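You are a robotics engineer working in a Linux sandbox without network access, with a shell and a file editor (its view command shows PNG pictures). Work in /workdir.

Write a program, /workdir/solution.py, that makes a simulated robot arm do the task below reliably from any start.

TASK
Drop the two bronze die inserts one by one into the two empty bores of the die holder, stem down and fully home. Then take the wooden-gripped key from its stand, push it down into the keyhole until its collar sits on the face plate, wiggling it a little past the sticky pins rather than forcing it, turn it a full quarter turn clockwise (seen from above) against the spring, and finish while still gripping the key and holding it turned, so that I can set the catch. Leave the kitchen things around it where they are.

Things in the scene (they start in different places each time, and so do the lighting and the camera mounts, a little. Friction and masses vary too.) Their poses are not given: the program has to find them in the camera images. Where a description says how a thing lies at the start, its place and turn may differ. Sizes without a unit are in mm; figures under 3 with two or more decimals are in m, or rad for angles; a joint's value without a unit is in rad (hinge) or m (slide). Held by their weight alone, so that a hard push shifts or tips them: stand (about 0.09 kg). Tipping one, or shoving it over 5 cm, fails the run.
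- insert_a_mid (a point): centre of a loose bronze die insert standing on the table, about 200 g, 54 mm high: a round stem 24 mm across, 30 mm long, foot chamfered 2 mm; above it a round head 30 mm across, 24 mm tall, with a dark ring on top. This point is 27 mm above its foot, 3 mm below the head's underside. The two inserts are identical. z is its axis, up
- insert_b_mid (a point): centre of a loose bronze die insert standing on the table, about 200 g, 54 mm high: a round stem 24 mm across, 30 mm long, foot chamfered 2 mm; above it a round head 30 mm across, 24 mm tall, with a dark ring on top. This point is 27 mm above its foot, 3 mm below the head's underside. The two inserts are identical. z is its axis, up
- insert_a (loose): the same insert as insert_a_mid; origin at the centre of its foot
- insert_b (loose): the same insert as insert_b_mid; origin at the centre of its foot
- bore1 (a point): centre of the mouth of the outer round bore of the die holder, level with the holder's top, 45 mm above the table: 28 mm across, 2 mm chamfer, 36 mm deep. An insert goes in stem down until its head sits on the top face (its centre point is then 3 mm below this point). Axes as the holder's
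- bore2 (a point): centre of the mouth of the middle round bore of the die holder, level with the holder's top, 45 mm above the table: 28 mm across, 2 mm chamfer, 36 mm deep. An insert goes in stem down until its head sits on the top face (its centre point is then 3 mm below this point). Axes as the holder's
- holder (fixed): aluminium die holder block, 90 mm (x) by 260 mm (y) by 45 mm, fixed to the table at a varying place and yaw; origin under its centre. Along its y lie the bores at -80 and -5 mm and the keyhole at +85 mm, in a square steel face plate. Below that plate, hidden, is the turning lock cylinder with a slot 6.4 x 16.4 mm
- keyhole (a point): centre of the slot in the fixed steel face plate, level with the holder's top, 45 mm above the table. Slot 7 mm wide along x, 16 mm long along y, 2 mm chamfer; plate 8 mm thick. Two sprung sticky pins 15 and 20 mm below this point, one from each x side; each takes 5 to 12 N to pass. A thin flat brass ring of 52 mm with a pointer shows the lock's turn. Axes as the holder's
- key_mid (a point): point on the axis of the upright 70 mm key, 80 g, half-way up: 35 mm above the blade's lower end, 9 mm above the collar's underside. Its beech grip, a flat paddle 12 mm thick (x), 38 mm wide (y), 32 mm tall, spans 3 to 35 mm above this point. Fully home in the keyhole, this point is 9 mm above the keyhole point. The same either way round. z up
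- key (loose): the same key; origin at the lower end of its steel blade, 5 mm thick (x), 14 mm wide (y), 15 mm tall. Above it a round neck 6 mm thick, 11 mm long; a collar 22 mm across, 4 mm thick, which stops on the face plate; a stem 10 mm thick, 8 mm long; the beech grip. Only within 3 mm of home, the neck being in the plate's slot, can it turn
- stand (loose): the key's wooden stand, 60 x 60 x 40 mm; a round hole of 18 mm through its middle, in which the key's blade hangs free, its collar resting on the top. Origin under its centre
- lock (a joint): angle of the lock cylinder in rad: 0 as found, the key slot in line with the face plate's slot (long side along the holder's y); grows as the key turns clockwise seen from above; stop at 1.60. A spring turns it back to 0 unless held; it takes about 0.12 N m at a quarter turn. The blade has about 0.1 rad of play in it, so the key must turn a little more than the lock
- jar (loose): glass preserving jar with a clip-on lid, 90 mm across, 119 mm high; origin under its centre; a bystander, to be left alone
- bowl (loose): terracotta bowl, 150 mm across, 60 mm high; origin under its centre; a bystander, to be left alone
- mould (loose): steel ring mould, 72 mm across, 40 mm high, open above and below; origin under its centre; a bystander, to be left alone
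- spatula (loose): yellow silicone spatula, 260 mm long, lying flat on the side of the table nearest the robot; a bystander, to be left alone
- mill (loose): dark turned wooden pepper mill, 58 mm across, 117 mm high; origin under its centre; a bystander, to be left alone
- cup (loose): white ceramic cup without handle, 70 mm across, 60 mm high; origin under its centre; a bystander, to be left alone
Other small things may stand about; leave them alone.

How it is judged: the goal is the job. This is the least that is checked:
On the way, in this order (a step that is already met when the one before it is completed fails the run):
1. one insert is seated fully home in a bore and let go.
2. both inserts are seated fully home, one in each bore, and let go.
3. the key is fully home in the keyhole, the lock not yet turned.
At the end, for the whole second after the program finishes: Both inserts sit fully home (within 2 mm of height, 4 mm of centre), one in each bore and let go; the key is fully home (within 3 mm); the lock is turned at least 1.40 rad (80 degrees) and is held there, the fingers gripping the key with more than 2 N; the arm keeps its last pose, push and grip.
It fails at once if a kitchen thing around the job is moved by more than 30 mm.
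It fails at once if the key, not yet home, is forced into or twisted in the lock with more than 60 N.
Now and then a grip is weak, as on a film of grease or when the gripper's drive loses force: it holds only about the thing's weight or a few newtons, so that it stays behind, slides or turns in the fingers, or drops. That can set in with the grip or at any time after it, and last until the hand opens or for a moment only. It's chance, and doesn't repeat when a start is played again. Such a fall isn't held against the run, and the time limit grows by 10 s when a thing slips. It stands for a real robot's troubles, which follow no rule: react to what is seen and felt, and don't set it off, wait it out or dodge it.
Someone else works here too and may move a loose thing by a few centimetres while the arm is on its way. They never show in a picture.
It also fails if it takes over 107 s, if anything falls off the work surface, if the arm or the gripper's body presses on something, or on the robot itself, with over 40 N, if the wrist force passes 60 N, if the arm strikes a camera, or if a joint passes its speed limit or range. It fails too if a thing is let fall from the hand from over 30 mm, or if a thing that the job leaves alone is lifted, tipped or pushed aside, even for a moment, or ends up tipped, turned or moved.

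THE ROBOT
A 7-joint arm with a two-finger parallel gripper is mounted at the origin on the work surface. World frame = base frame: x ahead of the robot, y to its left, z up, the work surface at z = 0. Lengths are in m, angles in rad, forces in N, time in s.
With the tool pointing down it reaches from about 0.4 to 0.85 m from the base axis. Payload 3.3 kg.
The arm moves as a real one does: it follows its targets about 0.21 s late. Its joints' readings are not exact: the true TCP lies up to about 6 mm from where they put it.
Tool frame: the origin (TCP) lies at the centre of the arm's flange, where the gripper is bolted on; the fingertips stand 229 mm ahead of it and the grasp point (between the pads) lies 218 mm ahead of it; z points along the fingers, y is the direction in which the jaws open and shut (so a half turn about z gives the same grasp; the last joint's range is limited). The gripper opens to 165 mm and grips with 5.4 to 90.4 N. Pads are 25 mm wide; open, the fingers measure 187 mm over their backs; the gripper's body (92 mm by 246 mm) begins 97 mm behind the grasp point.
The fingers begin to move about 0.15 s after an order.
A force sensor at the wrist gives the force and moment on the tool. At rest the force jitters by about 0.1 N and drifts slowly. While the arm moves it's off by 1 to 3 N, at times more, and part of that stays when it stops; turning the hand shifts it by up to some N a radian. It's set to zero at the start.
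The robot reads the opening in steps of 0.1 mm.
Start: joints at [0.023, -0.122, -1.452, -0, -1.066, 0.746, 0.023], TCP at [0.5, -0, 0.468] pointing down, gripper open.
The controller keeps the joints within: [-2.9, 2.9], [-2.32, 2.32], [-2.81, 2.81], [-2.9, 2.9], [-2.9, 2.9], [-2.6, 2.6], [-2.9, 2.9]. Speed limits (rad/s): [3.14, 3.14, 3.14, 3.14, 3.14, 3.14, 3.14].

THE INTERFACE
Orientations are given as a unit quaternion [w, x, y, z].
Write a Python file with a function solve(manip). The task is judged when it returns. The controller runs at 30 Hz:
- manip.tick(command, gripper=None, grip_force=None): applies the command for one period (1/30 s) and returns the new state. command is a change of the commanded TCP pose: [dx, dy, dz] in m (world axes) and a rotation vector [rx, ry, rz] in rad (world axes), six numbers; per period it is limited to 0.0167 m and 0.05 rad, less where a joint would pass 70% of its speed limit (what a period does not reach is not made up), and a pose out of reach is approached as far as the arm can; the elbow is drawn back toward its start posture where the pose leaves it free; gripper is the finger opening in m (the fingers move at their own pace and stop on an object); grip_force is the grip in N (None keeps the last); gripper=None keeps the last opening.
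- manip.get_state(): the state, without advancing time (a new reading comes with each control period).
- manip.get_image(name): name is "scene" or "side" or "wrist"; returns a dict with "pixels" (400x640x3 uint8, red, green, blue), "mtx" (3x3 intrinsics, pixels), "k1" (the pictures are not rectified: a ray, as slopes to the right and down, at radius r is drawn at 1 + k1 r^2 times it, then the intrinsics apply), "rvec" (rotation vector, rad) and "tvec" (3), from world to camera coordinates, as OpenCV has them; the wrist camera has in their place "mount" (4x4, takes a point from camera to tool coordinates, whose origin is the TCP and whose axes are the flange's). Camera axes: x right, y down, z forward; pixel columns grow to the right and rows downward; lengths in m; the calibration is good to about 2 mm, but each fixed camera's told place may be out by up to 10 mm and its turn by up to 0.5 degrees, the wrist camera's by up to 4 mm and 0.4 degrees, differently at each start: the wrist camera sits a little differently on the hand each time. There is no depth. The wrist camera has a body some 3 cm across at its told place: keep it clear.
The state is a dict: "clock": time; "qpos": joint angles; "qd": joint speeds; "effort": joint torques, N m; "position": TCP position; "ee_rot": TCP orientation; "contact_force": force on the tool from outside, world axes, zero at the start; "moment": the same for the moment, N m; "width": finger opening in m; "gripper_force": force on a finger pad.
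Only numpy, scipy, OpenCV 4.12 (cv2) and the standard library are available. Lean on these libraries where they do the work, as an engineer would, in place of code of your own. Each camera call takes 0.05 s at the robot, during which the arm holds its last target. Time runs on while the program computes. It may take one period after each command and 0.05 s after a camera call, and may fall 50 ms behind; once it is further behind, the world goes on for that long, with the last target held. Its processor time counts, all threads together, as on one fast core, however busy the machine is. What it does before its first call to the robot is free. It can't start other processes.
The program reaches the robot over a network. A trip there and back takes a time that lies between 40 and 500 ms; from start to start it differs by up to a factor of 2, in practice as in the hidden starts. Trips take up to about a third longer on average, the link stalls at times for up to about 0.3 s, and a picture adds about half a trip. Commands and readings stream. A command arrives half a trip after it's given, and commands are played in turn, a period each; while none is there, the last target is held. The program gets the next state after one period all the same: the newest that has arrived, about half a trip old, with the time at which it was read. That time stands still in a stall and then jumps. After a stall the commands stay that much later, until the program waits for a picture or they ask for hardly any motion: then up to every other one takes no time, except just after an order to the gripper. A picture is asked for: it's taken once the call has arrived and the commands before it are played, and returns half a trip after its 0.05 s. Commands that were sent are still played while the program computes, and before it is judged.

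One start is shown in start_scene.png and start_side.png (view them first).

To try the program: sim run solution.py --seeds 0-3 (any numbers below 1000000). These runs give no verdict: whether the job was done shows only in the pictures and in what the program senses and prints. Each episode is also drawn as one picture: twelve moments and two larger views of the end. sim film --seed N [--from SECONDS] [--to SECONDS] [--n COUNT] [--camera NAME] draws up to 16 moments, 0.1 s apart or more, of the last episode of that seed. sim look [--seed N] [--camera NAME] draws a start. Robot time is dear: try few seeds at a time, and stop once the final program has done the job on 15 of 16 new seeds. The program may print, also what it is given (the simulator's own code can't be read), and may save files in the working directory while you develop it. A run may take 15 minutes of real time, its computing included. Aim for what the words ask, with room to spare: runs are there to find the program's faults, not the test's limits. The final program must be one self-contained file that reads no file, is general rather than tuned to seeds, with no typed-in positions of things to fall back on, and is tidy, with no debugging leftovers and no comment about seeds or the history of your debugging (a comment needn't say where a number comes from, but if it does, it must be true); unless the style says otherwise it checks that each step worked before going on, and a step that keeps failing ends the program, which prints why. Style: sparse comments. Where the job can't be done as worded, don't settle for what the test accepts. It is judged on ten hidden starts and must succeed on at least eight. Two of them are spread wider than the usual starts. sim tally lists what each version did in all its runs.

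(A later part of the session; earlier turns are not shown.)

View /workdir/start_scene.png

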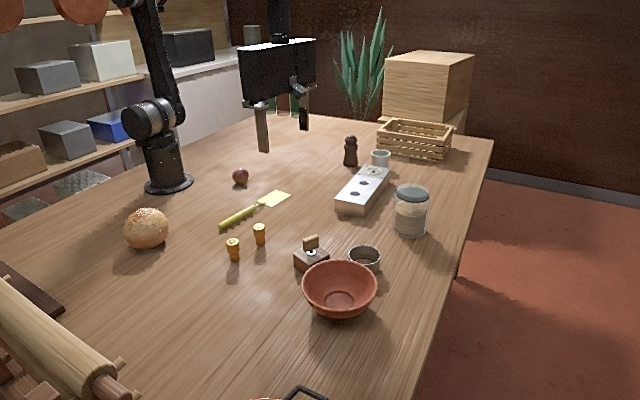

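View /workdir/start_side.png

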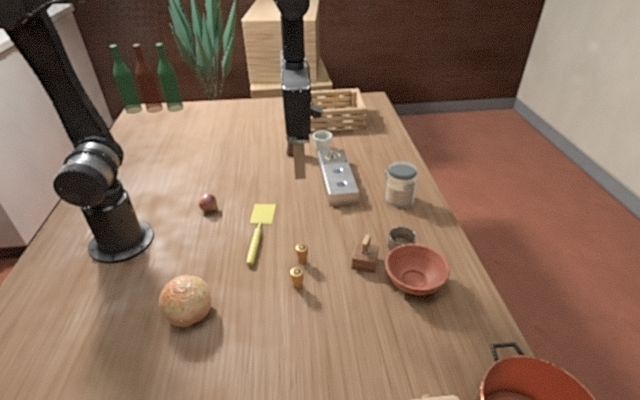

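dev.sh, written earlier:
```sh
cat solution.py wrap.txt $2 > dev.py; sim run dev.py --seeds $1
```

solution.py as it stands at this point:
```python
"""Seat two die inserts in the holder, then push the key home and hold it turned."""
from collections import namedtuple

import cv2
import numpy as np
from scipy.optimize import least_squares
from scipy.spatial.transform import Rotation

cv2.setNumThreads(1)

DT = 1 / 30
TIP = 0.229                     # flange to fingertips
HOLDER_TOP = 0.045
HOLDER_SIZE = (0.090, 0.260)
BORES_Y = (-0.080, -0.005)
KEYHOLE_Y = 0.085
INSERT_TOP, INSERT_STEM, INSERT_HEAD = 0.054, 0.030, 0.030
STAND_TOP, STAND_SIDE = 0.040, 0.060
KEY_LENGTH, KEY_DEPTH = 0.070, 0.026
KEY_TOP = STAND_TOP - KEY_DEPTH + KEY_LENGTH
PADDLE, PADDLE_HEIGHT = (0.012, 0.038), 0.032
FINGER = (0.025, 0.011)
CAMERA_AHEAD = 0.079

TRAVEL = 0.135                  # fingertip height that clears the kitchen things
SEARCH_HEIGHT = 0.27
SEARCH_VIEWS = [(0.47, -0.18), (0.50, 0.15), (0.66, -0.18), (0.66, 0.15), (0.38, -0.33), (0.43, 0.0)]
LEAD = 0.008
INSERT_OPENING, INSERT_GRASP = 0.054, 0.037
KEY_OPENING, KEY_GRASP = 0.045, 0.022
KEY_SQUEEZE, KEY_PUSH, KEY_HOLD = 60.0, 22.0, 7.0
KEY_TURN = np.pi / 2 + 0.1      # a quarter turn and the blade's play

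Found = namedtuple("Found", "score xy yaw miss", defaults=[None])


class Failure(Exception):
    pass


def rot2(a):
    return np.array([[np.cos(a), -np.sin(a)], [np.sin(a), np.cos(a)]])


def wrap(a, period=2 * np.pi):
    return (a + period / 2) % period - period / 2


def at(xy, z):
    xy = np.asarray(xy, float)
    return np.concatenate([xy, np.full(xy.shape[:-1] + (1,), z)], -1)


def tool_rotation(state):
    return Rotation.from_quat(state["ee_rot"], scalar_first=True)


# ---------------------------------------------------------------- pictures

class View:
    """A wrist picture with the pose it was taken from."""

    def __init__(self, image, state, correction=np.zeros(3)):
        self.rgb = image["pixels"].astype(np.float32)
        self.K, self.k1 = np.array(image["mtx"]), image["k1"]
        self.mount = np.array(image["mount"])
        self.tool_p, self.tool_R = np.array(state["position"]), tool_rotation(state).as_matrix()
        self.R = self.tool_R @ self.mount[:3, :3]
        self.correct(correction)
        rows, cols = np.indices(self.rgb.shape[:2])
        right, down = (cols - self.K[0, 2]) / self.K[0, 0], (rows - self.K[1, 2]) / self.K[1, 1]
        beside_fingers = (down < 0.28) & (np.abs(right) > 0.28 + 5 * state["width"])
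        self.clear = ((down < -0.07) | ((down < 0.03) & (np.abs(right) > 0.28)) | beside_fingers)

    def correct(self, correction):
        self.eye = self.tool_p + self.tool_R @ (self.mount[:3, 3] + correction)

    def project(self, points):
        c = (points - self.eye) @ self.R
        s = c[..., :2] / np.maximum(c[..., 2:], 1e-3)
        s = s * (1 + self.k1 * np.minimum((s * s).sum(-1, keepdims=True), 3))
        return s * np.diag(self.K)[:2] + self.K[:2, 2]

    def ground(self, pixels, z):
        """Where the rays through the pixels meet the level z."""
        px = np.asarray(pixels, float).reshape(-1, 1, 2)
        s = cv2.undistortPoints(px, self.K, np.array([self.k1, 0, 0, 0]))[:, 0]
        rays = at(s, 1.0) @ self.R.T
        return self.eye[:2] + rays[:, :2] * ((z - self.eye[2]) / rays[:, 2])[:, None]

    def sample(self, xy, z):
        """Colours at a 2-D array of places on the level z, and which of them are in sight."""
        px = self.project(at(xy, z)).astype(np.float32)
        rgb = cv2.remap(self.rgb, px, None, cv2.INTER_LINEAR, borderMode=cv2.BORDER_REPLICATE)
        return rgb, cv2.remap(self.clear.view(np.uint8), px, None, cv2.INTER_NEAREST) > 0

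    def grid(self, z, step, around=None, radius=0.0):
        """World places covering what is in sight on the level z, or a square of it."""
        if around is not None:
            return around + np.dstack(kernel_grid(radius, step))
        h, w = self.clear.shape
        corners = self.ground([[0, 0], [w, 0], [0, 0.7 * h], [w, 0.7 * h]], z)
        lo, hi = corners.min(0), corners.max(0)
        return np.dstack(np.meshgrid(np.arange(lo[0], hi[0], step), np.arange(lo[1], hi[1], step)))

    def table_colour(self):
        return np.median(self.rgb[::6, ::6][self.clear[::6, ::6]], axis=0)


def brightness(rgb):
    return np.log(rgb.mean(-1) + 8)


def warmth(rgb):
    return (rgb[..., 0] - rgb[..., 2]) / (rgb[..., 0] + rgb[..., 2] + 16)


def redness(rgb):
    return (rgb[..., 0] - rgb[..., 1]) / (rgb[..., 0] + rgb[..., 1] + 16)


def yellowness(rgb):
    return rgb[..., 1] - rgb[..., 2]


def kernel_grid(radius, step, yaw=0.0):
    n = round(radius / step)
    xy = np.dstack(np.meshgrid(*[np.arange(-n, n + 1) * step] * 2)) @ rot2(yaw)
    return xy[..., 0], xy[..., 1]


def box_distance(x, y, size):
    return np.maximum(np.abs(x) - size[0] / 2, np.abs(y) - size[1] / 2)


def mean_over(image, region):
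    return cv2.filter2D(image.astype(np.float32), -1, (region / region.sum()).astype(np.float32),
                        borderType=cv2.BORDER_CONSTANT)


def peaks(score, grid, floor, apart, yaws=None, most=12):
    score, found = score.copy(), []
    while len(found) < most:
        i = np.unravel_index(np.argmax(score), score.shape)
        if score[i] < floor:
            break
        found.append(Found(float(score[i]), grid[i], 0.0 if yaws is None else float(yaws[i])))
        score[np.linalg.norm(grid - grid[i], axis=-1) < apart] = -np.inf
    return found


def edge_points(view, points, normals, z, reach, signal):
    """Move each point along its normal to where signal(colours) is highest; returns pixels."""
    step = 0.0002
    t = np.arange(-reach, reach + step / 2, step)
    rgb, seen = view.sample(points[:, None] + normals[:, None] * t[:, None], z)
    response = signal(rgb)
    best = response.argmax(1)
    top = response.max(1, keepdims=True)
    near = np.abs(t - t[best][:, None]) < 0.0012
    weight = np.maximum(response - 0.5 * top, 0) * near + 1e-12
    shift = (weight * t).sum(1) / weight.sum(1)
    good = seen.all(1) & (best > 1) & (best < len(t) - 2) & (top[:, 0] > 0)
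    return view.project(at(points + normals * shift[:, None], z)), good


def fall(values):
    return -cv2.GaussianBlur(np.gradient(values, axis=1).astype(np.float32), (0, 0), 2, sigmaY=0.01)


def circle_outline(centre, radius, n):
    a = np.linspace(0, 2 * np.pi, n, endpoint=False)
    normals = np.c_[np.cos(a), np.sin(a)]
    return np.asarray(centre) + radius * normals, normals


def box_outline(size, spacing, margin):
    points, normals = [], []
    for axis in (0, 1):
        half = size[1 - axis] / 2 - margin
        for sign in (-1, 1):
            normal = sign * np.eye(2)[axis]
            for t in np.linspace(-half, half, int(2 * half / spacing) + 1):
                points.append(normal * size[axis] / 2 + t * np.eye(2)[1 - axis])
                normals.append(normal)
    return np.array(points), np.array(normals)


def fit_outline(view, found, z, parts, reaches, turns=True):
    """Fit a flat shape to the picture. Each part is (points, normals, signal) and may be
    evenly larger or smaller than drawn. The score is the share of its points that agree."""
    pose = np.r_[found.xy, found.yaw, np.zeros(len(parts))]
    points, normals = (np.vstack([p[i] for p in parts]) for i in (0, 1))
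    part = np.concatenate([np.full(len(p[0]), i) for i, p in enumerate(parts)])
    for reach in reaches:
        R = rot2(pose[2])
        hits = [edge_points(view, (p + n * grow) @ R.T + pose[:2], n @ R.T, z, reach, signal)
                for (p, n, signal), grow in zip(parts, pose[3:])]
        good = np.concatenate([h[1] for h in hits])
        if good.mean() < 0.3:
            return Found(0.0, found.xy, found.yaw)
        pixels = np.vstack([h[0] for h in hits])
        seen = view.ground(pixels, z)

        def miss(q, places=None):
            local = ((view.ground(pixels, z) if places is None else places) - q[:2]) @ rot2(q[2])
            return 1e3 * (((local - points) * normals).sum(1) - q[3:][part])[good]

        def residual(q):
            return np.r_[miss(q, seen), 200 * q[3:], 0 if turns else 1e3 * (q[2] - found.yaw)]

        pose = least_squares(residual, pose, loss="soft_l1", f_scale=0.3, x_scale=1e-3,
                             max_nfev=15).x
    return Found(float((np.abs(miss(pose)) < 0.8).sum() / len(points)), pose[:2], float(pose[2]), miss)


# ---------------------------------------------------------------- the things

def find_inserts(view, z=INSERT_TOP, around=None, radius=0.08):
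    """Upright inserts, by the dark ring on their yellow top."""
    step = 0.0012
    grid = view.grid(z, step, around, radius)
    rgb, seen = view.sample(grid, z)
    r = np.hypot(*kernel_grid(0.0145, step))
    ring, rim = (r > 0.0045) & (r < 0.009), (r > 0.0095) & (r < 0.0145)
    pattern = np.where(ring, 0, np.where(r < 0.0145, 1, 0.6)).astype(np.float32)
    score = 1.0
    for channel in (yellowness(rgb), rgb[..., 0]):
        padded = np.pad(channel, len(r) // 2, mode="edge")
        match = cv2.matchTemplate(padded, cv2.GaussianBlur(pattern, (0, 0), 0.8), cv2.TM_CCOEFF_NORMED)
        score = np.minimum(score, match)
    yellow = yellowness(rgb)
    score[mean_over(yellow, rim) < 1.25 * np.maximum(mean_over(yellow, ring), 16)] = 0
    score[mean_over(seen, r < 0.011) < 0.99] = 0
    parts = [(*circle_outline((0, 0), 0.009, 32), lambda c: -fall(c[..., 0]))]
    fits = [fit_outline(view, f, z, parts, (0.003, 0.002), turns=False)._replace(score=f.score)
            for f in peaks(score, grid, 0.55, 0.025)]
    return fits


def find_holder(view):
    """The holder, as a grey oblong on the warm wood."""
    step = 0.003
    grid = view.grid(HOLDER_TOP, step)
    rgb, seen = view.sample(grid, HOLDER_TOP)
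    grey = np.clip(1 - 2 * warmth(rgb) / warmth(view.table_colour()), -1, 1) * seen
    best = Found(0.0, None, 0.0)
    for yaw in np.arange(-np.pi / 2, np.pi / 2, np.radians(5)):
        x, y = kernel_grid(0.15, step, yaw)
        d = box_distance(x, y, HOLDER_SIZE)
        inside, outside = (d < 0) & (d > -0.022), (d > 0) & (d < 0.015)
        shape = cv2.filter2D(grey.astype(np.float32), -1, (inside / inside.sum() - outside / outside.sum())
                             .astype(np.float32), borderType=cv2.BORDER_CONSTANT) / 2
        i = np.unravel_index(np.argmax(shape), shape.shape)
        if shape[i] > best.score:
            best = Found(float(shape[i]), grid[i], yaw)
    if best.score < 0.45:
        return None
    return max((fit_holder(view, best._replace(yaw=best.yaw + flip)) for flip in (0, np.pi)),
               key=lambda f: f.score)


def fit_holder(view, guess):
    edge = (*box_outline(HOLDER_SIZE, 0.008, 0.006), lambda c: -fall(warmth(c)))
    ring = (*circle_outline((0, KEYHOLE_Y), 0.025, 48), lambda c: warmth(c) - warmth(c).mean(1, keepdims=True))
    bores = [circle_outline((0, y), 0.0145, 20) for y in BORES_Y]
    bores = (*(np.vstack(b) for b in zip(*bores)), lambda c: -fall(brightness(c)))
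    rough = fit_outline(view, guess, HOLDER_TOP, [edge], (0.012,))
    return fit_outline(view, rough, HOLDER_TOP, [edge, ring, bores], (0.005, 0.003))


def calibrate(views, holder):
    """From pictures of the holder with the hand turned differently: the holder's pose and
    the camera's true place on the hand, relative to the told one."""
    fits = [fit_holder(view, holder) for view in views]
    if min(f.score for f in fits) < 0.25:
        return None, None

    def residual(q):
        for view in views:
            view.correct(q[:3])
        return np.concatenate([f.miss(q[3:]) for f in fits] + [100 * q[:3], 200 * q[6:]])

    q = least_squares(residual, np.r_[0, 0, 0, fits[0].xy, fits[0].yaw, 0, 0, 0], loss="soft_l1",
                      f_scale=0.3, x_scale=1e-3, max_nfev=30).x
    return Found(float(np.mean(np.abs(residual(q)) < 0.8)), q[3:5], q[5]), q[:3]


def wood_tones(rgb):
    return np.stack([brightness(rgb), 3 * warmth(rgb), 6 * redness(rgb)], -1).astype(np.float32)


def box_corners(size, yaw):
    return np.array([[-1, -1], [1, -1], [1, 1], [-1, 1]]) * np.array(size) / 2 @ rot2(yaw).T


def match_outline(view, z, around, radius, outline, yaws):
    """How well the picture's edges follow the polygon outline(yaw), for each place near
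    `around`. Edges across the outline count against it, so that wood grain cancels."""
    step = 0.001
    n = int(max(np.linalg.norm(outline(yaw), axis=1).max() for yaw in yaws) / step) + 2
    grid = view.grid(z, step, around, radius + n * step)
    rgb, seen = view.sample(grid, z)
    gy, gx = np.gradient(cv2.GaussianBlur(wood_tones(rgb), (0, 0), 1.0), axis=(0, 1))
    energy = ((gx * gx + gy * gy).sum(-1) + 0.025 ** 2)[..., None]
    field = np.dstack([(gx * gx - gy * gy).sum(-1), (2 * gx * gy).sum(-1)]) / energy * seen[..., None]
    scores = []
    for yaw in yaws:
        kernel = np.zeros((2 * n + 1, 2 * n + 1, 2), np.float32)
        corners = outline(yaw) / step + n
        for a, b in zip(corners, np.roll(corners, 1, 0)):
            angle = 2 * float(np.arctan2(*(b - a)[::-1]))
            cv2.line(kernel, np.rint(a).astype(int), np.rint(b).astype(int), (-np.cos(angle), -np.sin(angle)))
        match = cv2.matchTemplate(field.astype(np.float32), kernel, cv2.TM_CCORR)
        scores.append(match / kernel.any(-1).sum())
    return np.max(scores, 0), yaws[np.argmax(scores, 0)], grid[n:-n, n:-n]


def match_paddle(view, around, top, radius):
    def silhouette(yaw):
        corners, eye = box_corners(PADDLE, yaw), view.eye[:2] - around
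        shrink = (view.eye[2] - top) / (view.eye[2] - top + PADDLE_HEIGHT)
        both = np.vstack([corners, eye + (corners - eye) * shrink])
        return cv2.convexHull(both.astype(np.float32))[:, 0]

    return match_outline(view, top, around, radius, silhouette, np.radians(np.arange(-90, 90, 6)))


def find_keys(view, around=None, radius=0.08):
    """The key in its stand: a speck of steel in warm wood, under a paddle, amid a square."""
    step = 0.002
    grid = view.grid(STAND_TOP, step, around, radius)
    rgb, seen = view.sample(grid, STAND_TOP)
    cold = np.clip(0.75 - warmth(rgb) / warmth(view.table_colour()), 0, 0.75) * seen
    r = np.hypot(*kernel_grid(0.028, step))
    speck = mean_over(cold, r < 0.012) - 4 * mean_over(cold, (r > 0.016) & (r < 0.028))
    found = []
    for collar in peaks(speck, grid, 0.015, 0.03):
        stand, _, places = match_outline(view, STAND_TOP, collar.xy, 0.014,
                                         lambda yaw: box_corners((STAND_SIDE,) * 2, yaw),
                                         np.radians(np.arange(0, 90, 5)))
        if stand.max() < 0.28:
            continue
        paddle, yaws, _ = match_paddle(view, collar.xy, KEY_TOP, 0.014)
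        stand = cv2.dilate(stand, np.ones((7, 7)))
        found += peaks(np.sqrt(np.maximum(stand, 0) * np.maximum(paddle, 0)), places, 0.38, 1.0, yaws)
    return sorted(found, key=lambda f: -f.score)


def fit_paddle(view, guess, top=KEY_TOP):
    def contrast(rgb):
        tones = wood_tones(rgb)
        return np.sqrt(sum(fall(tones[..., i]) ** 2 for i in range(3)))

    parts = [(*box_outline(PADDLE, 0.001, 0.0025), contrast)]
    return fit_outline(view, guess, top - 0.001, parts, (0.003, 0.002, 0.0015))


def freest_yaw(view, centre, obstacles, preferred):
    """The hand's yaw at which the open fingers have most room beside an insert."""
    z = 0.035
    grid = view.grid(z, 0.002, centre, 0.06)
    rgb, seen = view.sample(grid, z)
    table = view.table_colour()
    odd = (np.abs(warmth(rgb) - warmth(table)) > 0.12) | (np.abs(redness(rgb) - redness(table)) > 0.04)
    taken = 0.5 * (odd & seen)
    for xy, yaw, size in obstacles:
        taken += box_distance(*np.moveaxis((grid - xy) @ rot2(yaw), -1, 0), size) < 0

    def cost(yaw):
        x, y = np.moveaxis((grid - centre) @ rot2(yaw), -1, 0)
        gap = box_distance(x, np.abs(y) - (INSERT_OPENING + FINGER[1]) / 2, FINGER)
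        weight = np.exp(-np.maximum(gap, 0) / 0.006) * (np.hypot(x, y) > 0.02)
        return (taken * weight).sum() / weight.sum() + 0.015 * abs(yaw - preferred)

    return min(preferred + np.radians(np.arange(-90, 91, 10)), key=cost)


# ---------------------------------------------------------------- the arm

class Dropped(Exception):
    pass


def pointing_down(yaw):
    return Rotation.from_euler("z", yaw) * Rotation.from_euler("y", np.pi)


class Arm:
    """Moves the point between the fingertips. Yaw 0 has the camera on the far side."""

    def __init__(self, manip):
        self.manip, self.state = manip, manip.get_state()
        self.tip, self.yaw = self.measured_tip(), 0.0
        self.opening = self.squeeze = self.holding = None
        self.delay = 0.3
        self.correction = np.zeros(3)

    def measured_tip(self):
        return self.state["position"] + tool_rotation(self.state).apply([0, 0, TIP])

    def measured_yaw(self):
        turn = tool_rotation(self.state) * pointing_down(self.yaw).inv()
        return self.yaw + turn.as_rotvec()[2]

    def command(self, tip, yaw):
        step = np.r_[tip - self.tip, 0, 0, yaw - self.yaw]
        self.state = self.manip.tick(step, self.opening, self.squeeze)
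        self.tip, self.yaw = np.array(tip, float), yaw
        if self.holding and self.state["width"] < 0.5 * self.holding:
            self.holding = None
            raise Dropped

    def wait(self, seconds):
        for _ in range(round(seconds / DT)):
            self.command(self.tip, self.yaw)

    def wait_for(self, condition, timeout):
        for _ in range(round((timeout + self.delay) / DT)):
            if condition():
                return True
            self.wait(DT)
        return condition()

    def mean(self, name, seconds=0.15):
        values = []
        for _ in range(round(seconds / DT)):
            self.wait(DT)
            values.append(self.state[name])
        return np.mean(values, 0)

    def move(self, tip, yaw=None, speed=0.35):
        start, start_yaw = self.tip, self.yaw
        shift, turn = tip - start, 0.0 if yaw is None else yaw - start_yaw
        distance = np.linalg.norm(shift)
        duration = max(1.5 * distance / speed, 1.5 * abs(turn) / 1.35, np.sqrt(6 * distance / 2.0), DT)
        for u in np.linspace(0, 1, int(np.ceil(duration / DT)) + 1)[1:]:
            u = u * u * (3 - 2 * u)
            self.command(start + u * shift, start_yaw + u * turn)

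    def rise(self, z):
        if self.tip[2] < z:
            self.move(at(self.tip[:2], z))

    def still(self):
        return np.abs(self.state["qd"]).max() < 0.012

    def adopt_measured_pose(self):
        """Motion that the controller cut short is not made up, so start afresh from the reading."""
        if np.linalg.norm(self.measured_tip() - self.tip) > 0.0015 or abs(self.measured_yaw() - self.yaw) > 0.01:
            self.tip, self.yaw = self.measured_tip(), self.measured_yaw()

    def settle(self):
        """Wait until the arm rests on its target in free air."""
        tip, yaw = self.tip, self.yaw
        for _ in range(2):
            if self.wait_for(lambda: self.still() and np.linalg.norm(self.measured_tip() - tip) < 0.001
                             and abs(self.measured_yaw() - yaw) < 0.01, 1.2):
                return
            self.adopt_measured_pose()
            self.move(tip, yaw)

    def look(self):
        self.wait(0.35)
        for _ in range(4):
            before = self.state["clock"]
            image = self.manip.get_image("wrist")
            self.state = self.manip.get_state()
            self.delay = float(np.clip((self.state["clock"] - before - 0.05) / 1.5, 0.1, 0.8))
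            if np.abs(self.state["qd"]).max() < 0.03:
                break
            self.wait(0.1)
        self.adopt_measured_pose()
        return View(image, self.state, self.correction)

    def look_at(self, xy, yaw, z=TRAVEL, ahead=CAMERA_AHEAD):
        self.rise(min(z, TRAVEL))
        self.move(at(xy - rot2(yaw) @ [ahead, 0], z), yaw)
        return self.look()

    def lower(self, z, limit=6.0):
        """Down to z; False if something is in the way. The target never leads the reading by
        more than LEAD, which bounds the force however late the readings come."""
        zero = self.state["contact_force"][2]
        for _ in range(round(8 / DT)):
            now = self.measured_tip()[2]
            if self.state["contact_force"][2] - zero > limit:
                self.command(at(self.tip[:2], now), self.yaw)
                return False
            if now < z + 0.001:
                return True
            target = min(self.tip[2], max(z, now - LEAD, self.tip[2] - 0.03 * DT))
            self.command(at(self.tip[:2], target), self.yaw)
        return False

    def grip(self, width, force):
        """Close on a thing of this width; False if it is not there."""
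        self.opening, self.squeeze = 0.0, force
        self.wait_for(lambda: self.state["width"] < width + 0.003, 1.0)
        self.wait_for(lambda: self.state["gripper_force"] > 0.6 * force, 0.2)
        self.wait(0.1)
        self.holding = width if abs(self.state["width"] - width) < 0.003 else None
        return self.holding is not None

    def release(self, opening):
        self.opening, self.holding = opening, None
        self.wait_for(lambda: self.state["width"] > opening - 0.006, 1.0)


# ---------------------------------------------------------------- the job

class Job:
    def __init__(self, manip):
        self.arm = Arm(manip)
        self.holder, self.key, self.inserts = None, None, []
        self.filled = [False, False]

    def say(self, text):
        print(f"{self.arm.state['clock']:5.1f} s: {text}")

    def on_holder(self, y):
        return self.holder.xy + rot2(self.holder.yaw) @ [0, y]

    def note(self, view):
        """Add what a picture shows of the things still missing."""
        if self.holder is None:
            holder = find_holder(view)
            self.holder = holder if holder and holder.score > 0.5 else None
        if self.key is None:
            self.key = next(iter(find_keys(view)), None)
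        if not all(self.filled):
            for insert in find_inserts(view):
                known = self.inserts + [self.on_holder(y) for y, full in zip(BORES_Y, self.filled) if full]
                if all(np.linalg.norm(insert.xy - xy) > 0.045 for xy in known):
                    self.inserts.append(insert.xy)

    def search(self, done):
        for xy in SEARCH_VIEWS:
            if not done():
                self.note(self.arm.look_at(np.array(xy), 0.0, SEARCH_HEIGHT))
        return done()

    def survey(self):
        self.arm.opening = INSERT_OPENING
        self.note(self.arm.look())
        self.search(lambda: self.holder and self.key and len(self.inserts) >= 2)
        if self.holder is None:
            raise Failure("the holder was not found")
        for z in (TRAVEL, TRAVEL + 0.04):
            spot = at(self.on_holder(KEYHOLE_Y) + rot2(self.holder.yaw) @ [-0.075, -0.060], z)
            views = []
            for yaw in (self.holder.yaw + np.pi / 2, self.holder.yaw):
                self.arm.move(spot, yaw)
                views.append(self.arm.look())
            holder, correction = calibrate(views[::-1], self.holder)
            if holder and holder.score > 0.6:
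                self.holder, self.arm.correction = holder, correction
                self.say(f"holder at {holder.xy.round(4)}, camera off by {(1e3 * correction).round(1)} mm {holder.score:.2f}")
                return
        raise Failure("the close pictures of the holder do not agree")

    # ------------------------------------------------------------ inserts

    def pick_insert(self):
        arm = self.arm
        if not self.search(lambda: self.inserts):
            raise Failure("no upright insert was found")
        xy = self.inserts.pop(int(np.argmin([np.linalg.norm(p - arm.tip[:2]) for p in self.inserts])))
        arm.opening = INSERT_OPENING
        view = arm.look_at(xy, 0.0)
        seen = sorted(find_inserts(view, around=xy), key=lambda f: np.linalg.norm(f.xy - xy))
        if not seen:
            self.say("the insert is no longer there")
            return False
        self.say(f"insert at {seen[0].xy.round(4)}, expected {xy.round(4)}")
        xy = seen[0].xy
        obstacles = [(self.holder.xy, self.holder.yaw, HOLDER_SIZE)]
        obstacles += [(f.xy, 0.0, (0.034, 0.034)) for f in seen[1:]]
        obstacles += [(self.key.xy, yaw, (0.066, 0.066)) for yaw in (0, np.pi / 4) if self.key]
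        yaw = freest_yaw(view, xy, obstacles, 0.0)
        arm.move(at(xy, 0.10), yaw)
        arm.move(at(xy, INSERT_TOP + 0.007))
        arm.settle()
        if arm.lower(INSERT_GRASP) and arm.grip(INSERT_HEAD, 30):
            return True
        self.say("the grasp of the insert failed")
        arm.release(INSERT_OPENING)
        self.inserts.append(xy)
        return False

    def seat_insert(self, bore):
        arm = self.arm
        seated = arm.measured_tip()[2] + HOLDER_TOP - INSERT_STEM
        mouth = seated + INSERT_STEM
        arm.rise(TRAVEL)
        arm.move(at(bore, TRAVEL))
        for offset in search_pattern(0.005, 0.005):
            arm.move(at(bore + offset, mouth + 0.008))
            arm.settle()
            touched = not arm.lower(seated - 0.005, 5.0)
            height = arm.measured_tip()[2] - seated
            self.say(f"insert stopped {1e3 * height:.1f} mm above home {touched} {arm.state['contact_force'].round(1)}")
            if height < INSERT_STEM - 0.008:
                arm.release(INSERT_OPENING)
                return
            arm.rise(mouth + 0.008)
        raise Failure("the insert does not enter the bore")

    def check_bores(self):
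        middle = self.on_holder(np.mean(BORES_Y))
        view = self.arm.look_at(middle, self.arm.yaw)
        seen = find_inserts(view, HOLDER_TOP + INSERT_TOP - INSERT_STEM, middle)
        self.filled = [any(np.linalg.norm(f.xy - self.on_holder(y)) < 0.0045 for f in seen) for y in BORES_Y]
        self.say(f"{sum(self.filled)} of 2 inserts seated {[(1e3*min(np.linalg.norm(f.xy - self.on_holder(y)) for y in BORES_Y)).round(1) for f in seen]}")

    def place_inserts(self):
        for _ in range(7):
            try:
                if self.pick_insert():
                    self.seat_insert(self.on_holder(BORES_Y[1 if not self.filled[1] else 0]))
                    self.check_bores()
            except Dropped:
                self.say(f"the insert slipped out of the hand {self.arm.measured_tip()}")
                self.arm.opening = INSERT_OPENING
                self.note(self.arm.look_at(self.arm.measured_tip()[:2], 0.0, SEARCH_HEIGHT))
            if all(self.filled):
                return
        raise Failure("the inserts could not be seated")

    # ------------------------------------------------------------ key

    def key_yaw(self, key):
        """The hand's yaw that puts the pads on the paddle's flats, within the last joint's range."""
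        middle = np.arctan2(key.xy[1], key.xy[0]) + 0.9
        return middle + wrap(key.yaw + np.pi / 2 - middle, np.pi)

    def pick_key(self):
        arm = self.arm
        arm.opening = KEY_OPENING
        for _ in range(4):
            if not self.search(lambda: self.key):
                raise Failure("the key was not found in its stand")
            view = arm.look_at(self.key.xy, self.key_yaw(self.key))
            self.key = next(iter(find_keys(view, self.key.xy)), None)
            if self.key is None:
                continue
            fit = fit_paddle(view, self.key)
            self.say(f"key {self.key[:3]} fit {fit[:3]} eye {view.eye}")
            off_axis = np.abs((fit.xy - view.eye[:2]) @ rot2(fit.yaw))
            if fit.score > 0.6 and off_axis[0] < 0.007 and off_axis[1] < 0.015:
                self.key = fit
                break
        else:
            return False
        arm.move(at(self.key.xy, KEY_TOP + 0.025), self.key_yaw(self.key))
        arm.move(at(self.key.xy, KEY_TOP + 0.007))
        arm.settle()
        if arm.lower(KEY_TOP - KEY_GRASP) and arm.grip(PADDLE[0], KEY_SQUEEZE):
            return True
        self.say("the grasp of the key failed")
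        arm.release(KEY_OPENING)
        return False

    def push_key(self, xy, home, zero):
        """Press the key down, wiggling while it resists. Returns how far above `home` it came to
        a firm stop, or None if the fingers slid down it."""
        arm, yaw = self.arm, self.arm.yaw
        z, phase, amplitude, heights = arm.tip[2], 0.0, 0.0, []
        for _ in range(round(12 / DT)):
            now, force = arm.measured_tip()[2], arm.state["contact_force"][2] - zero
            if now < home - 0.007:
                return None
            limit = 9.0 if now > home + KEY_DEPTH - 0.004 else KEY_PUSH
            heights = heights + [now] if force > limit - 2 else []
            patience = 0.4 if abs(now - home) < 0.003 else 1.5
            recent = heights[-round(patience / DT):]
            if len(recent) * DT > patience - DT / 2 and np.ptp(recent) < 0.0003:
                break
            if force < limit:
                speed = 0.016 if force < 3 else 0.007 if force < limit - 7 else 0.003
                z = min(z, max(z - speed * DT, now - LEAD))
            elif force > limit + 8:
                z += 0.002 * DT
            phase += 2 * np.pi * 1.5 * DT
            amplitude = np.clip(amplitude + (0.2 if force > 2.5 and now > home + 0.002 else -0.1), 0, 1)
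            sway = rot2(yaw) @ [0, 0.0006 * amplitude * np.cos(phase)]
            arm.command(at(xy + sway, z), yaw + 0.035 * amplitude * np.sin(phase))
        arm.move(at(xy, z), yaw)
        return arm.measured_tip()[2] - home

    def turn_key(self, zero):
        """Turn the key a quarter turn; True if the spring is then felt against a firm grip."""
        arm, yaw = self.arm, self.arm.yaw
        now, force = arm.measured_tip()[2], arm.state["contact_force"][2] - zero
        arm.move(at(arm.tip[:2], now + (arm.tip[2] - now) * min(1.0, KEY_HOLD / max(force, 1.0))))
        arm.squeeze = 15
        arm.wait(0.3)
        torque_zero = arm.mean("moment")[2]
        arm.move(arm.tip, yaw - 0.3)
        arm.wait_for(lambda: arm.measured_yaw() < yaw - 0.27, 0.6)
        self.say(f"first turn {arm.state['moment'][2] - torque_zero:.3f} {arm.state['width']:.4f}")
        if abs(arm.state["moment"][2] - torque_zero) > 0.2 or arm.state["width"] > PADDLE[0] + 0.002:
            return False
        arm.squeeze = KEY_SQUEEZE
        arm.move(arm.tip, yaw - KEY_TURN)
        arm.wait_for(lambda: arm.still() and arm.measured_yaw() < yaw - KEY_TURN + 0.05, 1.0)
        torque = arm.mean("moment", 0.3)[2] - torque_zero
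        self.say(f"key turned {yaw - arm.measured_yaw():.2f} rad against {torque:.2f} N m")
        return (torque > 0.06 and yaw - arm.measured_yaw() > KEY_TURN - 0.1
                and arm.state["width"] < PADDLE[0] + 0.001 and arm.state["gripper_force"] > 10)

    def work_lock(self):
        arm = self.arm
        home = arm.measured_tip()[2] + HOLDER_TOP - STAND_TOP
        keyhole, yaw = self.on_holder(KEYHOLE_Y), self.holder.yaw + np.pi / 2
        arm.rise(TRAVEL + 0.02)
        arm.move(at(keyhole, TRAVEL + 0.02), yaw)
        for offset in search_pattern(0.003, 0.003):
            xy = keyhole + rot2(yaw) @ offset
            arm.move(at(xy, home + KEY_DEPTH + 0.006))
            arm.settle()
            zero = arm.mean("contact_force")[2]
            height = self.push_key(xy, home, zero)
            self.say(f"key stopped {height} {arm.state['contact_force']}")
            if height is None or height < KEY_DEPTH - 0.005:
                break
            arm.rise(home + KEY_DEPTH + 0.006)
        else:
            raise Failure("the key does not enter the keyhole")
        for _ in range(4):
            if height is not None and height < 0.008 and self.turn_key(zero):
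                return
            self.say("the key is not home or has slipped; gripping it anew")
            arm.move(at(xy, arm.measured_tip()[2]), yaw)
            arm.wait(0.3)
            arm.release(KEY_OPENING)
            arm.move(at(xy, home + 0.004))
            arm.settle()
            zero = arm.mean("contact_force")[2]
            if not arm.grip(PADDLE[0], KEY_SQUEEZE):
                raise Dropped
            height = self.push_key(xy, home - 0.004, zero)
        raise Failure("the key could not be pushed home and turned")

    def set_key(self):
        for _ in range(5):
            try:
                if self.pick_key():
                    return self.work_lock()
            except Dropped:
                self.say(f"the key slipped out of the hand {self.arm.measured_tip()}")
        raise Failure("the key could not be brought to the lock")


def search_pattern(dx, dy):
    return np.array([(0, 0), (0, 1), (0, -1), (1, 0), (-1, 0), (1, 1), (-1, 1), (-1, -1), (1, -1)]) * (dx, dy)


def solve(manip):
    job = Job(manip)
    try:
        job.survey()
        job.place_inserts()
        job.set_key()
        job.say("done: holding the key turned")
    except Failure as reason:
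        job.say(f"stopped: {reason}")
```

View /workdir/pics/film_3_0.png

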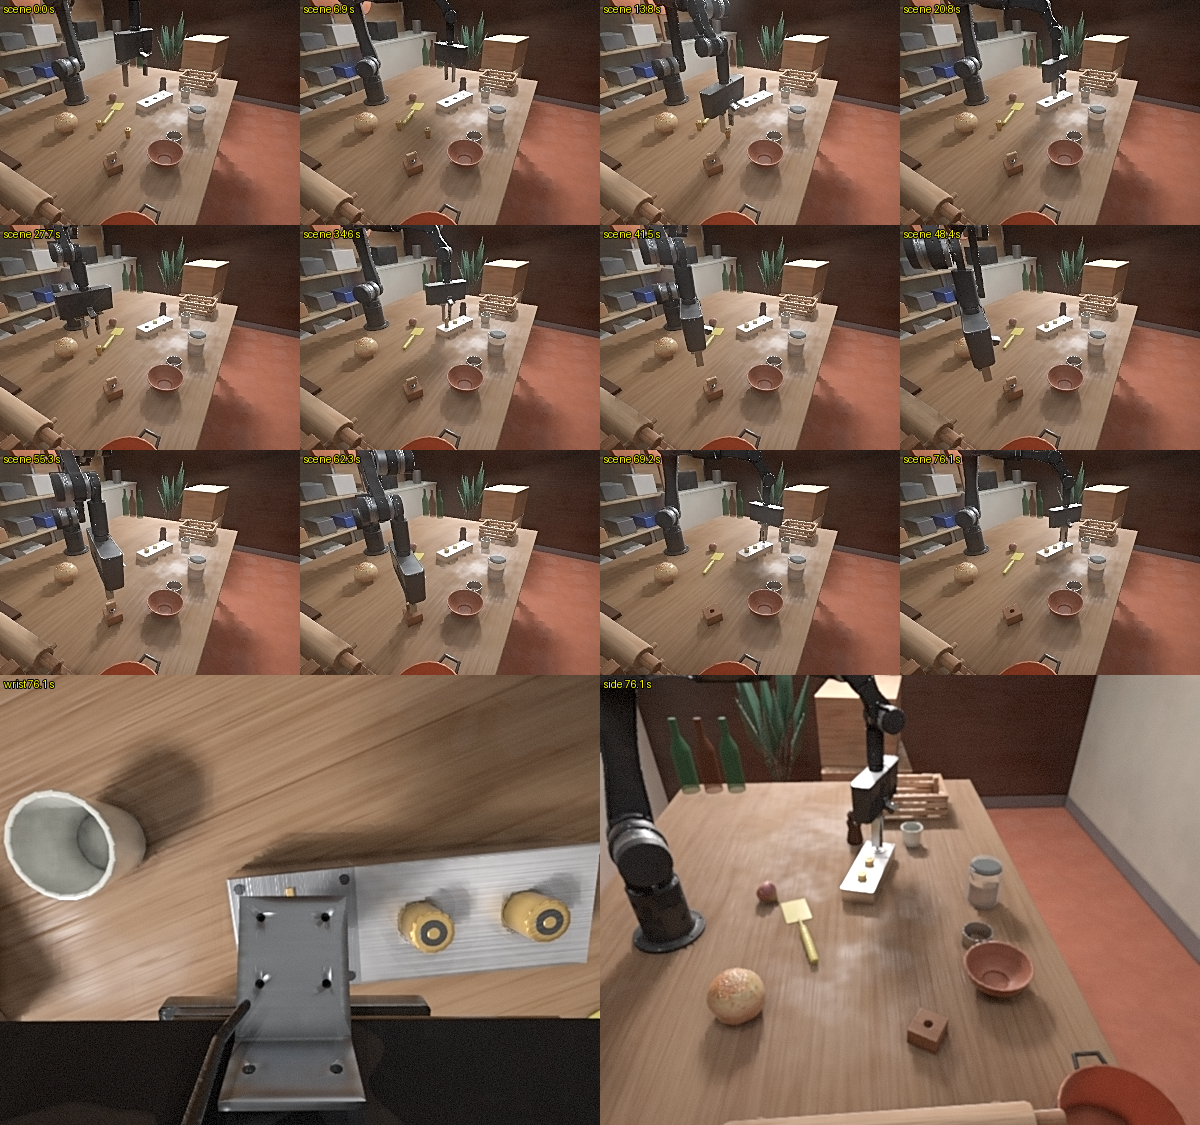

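```bash
cd /workdir; python3 - <<'E'
s=open('solution.py').read()
def rep(a,b):
    global s
    assert s.count(a)==1,(a,s.count(a)); s=s.replace(a,b)
rep('''    def release(self, opening):''','''    def firm(self):
        return self.state["gripper_force"] > 0.4 * self.squeeze

    def take(self, z, width, force, opening):
        """Go down to z, grip, and lift a little. A grip that gives way is set down and renewed."""
        xy = self.tip[:2]
        for _ in range(3):
            if not (self.lower(z) and self.grip(width, force)):
                break
            while self.firm() and self.measured_tip()[2] < z + 0.006:
                self.command(at(xy, min(self.tip[2] + 0.04 * DT, z + 0.02)), self.yaw)
            if self.firm():
                return True
            self.holding = None
            self.move(at(xy, min(self.tip[2], self.measured_tip()[2] + 0.002)))
            self.wait(self.delay + 0.2)
            self.lower(z)
            self.release(opening)
        self.release(opening)
        return False

    def release(self, opening):''')
rep('''        self.wait_for(lambda: self.state["gripper_force"] > 0.6 * force, 0.2)
''','''        self.wait_for(self.firm, 0.0)
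''')
rep("if arm.lower(INSERT_GRASP) and arm.grip(INSERT_HEAD, 30):","if arm.take(INSERT_GRASP, INSERT_HEAD, 40, INSERT_OPENING):")
rep('''insert failed")
        arm.release(INSERT_OPENING)''','insert failed")')
rep("if arm.lower(KEY_TOP - KEY_GRASP) and arm.grip(PADDLE[0], KEY_SQUEEZE):","if arm.take(KEY_TOP - KEY_GRASP, PADDLE[0], KEY_SQUEEZE, KEY_OPENING):")
rep('''key failed")
        arm.release(KEY_OPENING)''','key failed")')
rep("seated = arm.measured_tip()[2] + HOLDER_TOP - INSERT_STEM","seated = INSERT_GRASP + HOLDER_TOP - INSERT_STEM")
rep("home = arm.measured_tip()[2] + HOLDER_TOP - STAND_TOP","home = HOLDER_TOP - KEY_DEPTH + KEY_LENGTH - KEY_GRASP")
rep("np.sqrt(6 * distance / 2.0)","np.sqrt(6 * distance / 1.4)")
a=s.index("        z, phase, amplitude, heights ="); b=s.index("            phase += 2")
s=s[:a]+'''        z, phase, amplitude, heights, boost = arm.tip[2], 0.0, 0.0, [], 0.0
        for _ in range(round(14 / DT)):
            now, force = arm.measured_tip()[2], arm.state["contact_force"][2] - zero
            if now < home - 0.007:
                return None
            at_mouth, at_home = now > home + KEY_DEPTH - 0.004, now < home + 0.003
            limit = 9.0 if at_mouth else 14.0 if at_home else KEY_PUSH
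            heights = heights + [now] if force > limit - 3 else []
            patience = round((0.4 if at_home else 1.2) / DT)
            if len(heights) >= patience and np.ptp(heights[-patience:]) < 0.0003:
                break
            stalled = now - z > 0.003 + boost and abs(arm.state["qd"][1:3]).max() < 0.004
            boost = min(boost + 0.002 * DT, 0.005) if stalled and force < limit else max(boost - 0.0005 * DT, 0)
            lead = (0.006 if now > home + 0.014 and force < 3 else 0.0035) + boost
            if force < limit:
                z = min(z, max(z - 0.016 * DT, now - lead))
            elif force > limit + 6:
                z += 0.002 * DT
'''+s[b:]
rep("0.035 * amplitude","0.045 * amplitude"); rep("2 * np.pi * 1.5 * DT","2 * np.pi * 1.2 * DT")
rep("torque_zero) > 0.2 or","torque_zero) > 0.3 or")
open('solution.py','w').write(s)
E
sh dev.sh 1-4
```

```text
seed 1: ran (61.49 s, 0.6 s of it while the program computed)
  peaks (forces smoothed over 0.04 s; joint_speed as a share of its limit): {'wrist_N': 16.48, 'joint_speed': 0.45}
  printed:
    d/run_1799219528797.pkl
      7.8 s: holder at [0.4819 0.2538], camera off by [-2.  -2.6  1.7] mm 0.93
     10.1 s: insert at [ 0.5523 -0.1192], expected [ 0.5502 -0.1162]
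     20.8 s: insert stopped 0.1 mm above home True [-0.1 -0.1  5.9]
     23.2 s: 1 of 2 inserts seated [np.float64(1.7)]
     25.8 s: insert at [ 0.447  -0.2415], expected [ 0.4443 -0.2386]
     36.8 s: insert stopped 0.3 mm above home True [-0.2 -0.1  4.8]
     39.2 s: 2 of 2 inserts seated [np.float64(1.2), np.float64(1.3)]
     42.2 s: key (0.6754599623640295, array([ 0.69144023, -0.19657175]), -0.20943951023931956) fit (0.8690476190476191, array([ 0.69141304, -0.19730176]), -0.25281146160196843) eye [ 0.6948315  -0.19207798  0.34222356]
     56.1 s: key stopped -0.0006517699994983972 [ 0.66735511  1.84084837 16.15870646]
     57.4 s: first turn 0.113 0.0120
     60.0 s: key turned 1.67 rad against 0.18 N m
     60.0 s: done: holding the key turned
seed 2: ran (64.17 s, 0.53 s of it while the program computed)
  peaks (forces smoothed over 0.04 s; joint_speed as a share of its limit): {'wrist_N': 15.69, 'joint_speed': 0.43}; upsets: ['insert_a was moved 19 mm at 11.8 s']
  printed:
    d/run_1799219528783.pkl
      9.8 s: holder at [0.6689 0.163 ], camera off by [-3.2  1.  -0. ] mm 0.82
     12.3 s: insert at [ 0.5285 -0.2526], expected [ 0.5252 -0.2535]
     23.6 s: insert stopped 0.6 mm above home True [-0.2 -0.1  2.7]
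     25.8 s: 1 of 2 inserts seated [np.float64(2.0)]
     28.8 s: insert at [ 0.358 -0.34 ], expected [ 0.3377 -0.3304]
     40.5 s: insert stopped 0.8 mm above home True [-1.7  0.4  9.2]
     42.8 s: 2 of 2 inserts seated [np.float64(0.9), np.float64(1.1)]
     45.7 s: key (0.7279365543265554, array([ 0.61343374, -0.29758225]), -0.4188790204786391) fit (0.9285714285714286, array([ 0.61305444, -0.29819908]), -0.4127618586359221) eye [ 0.61327022 -0.29447728  0.34406061]
     58.8 s: key stopped 0.00017800758789845994 [-1.65439694  0.62705898 14.37089348]
     60.1 s: first turn 0.099 0.0120
     62.7 s: key turned 1.66 rad against 0.20 N m
     62.7 s: done: holding the key turned
seed 3: ran (61.27 s, 0.53 s of it while the program computed)
  peaks (forces smoothed over 0.04 s; joint_speed as a share of its limit): {'wrist_N': 17.05, 'joint_speed': 0.53}; upsets: ['insert_a was moved 25 mm at 11.4 s']
  printed:
    d/run_1799219528783.pkl
      9.7 s: holder at [0.4831 0.2117], camera off by [-0.4 -0.9  1.5] mm 0.81
     12.1 s: insert at [ 0.506  -0.1829], expected [ 0.5053 -0.1817]
     22.1 s: insert stopped 0.1 mm above home True [0.1 0.5 5.8]
     24.3 s: 1 of 2 inserts seated [np.float64(0.9)]
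     27.3 s: insert at [ 0.4123 -0.3664], expected [ 0.4258 -0.3866]
     37.8 s: insert stopped -0.1 mm above home True [0.  0.3 7.1]
     40.0 s: 2 of 2 inserts seated [np.float64(0.8), np.float64(0.9)]
     43.0 s: key (0.6036972278106564, array([ 0.53443552, -0.29157302]), 0.20943951023931956) fit (0.9166666666666666, array([ 0.53405459, -0.29232048]), 0.2123336006262822) eye [ 0.53798278 -0.29098076  0.3422902 ]
     55.9 s: key stopped -0.00015794272961369704 [-0.98768599 -1.56731075 16.80413679]
     57.3 s: first turn 0.100 0.0120
     59.8 s: key turned 1.66 rad against 0.19 N m
     59.8 s: done: holding the key turned
seed 4: ran (52.07 s, 0.36 s of it while the program computed)
  peaks (forces smoothed over 0.04 s; joint_speed as a share of its limit): {'wrist_N': 18.23, 'joint_speed': 0.52}
  printed:
    d/run_1799219528785.pkl
      5.5 s: holder at [0.5519 0.109 ], camera off by [ 0.4 -0.4 -2.8] mm 0.79
      7.1 s: insert at [ 0.612  -0.0351], expected [ 0.6117 -0.033 ]
     16.4 s: insert stopped -0.8 mm above home True [-0.2  1.3  5.7]
     18.5 s: 1 of 2 inserts seated [np.float64(0.8)]
     21.4 s: insert at [ 0.433  -0.3858], expected [ 0.4372 -0.3818]
     31.0 s: insert stopped -0.8 mm above home True [-0.4  0.2  6.7]
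     33.3 s: 2 of 2 inserts seated [np.float64(1.5), np.float64(1.4)]
     36.0 s: key (0.5553186701377646, array([ 0.61343475, -0.11357936]), 0.0) fit (0.8928571428571429, array([ 0.6135707 , -0.11335115]), 0.03725756203845243) eye [ 0.61774066 -0.11191203  0.34588836]
     46.8 s: key stopped -0.0006836794164500892 [-0.91909487 -1.27939029 17.62103613]
     48.1 s: first turn 0.095 0.0120
     50.6 s: key turned 1.67 rad against 0.18 N m
     50.6 s: done: holding the key turned
seed 1 drawn, picture: /workdir/pics/film_7_1.png
seed 2 drawn, picture: /workdir/pics/film_7_2.png
seed 3 drawn, picture: /workdir/pics/film_7_3.png
seed 4 drawn, picture: /workdir/pics/film_7_4.png
4 run
```

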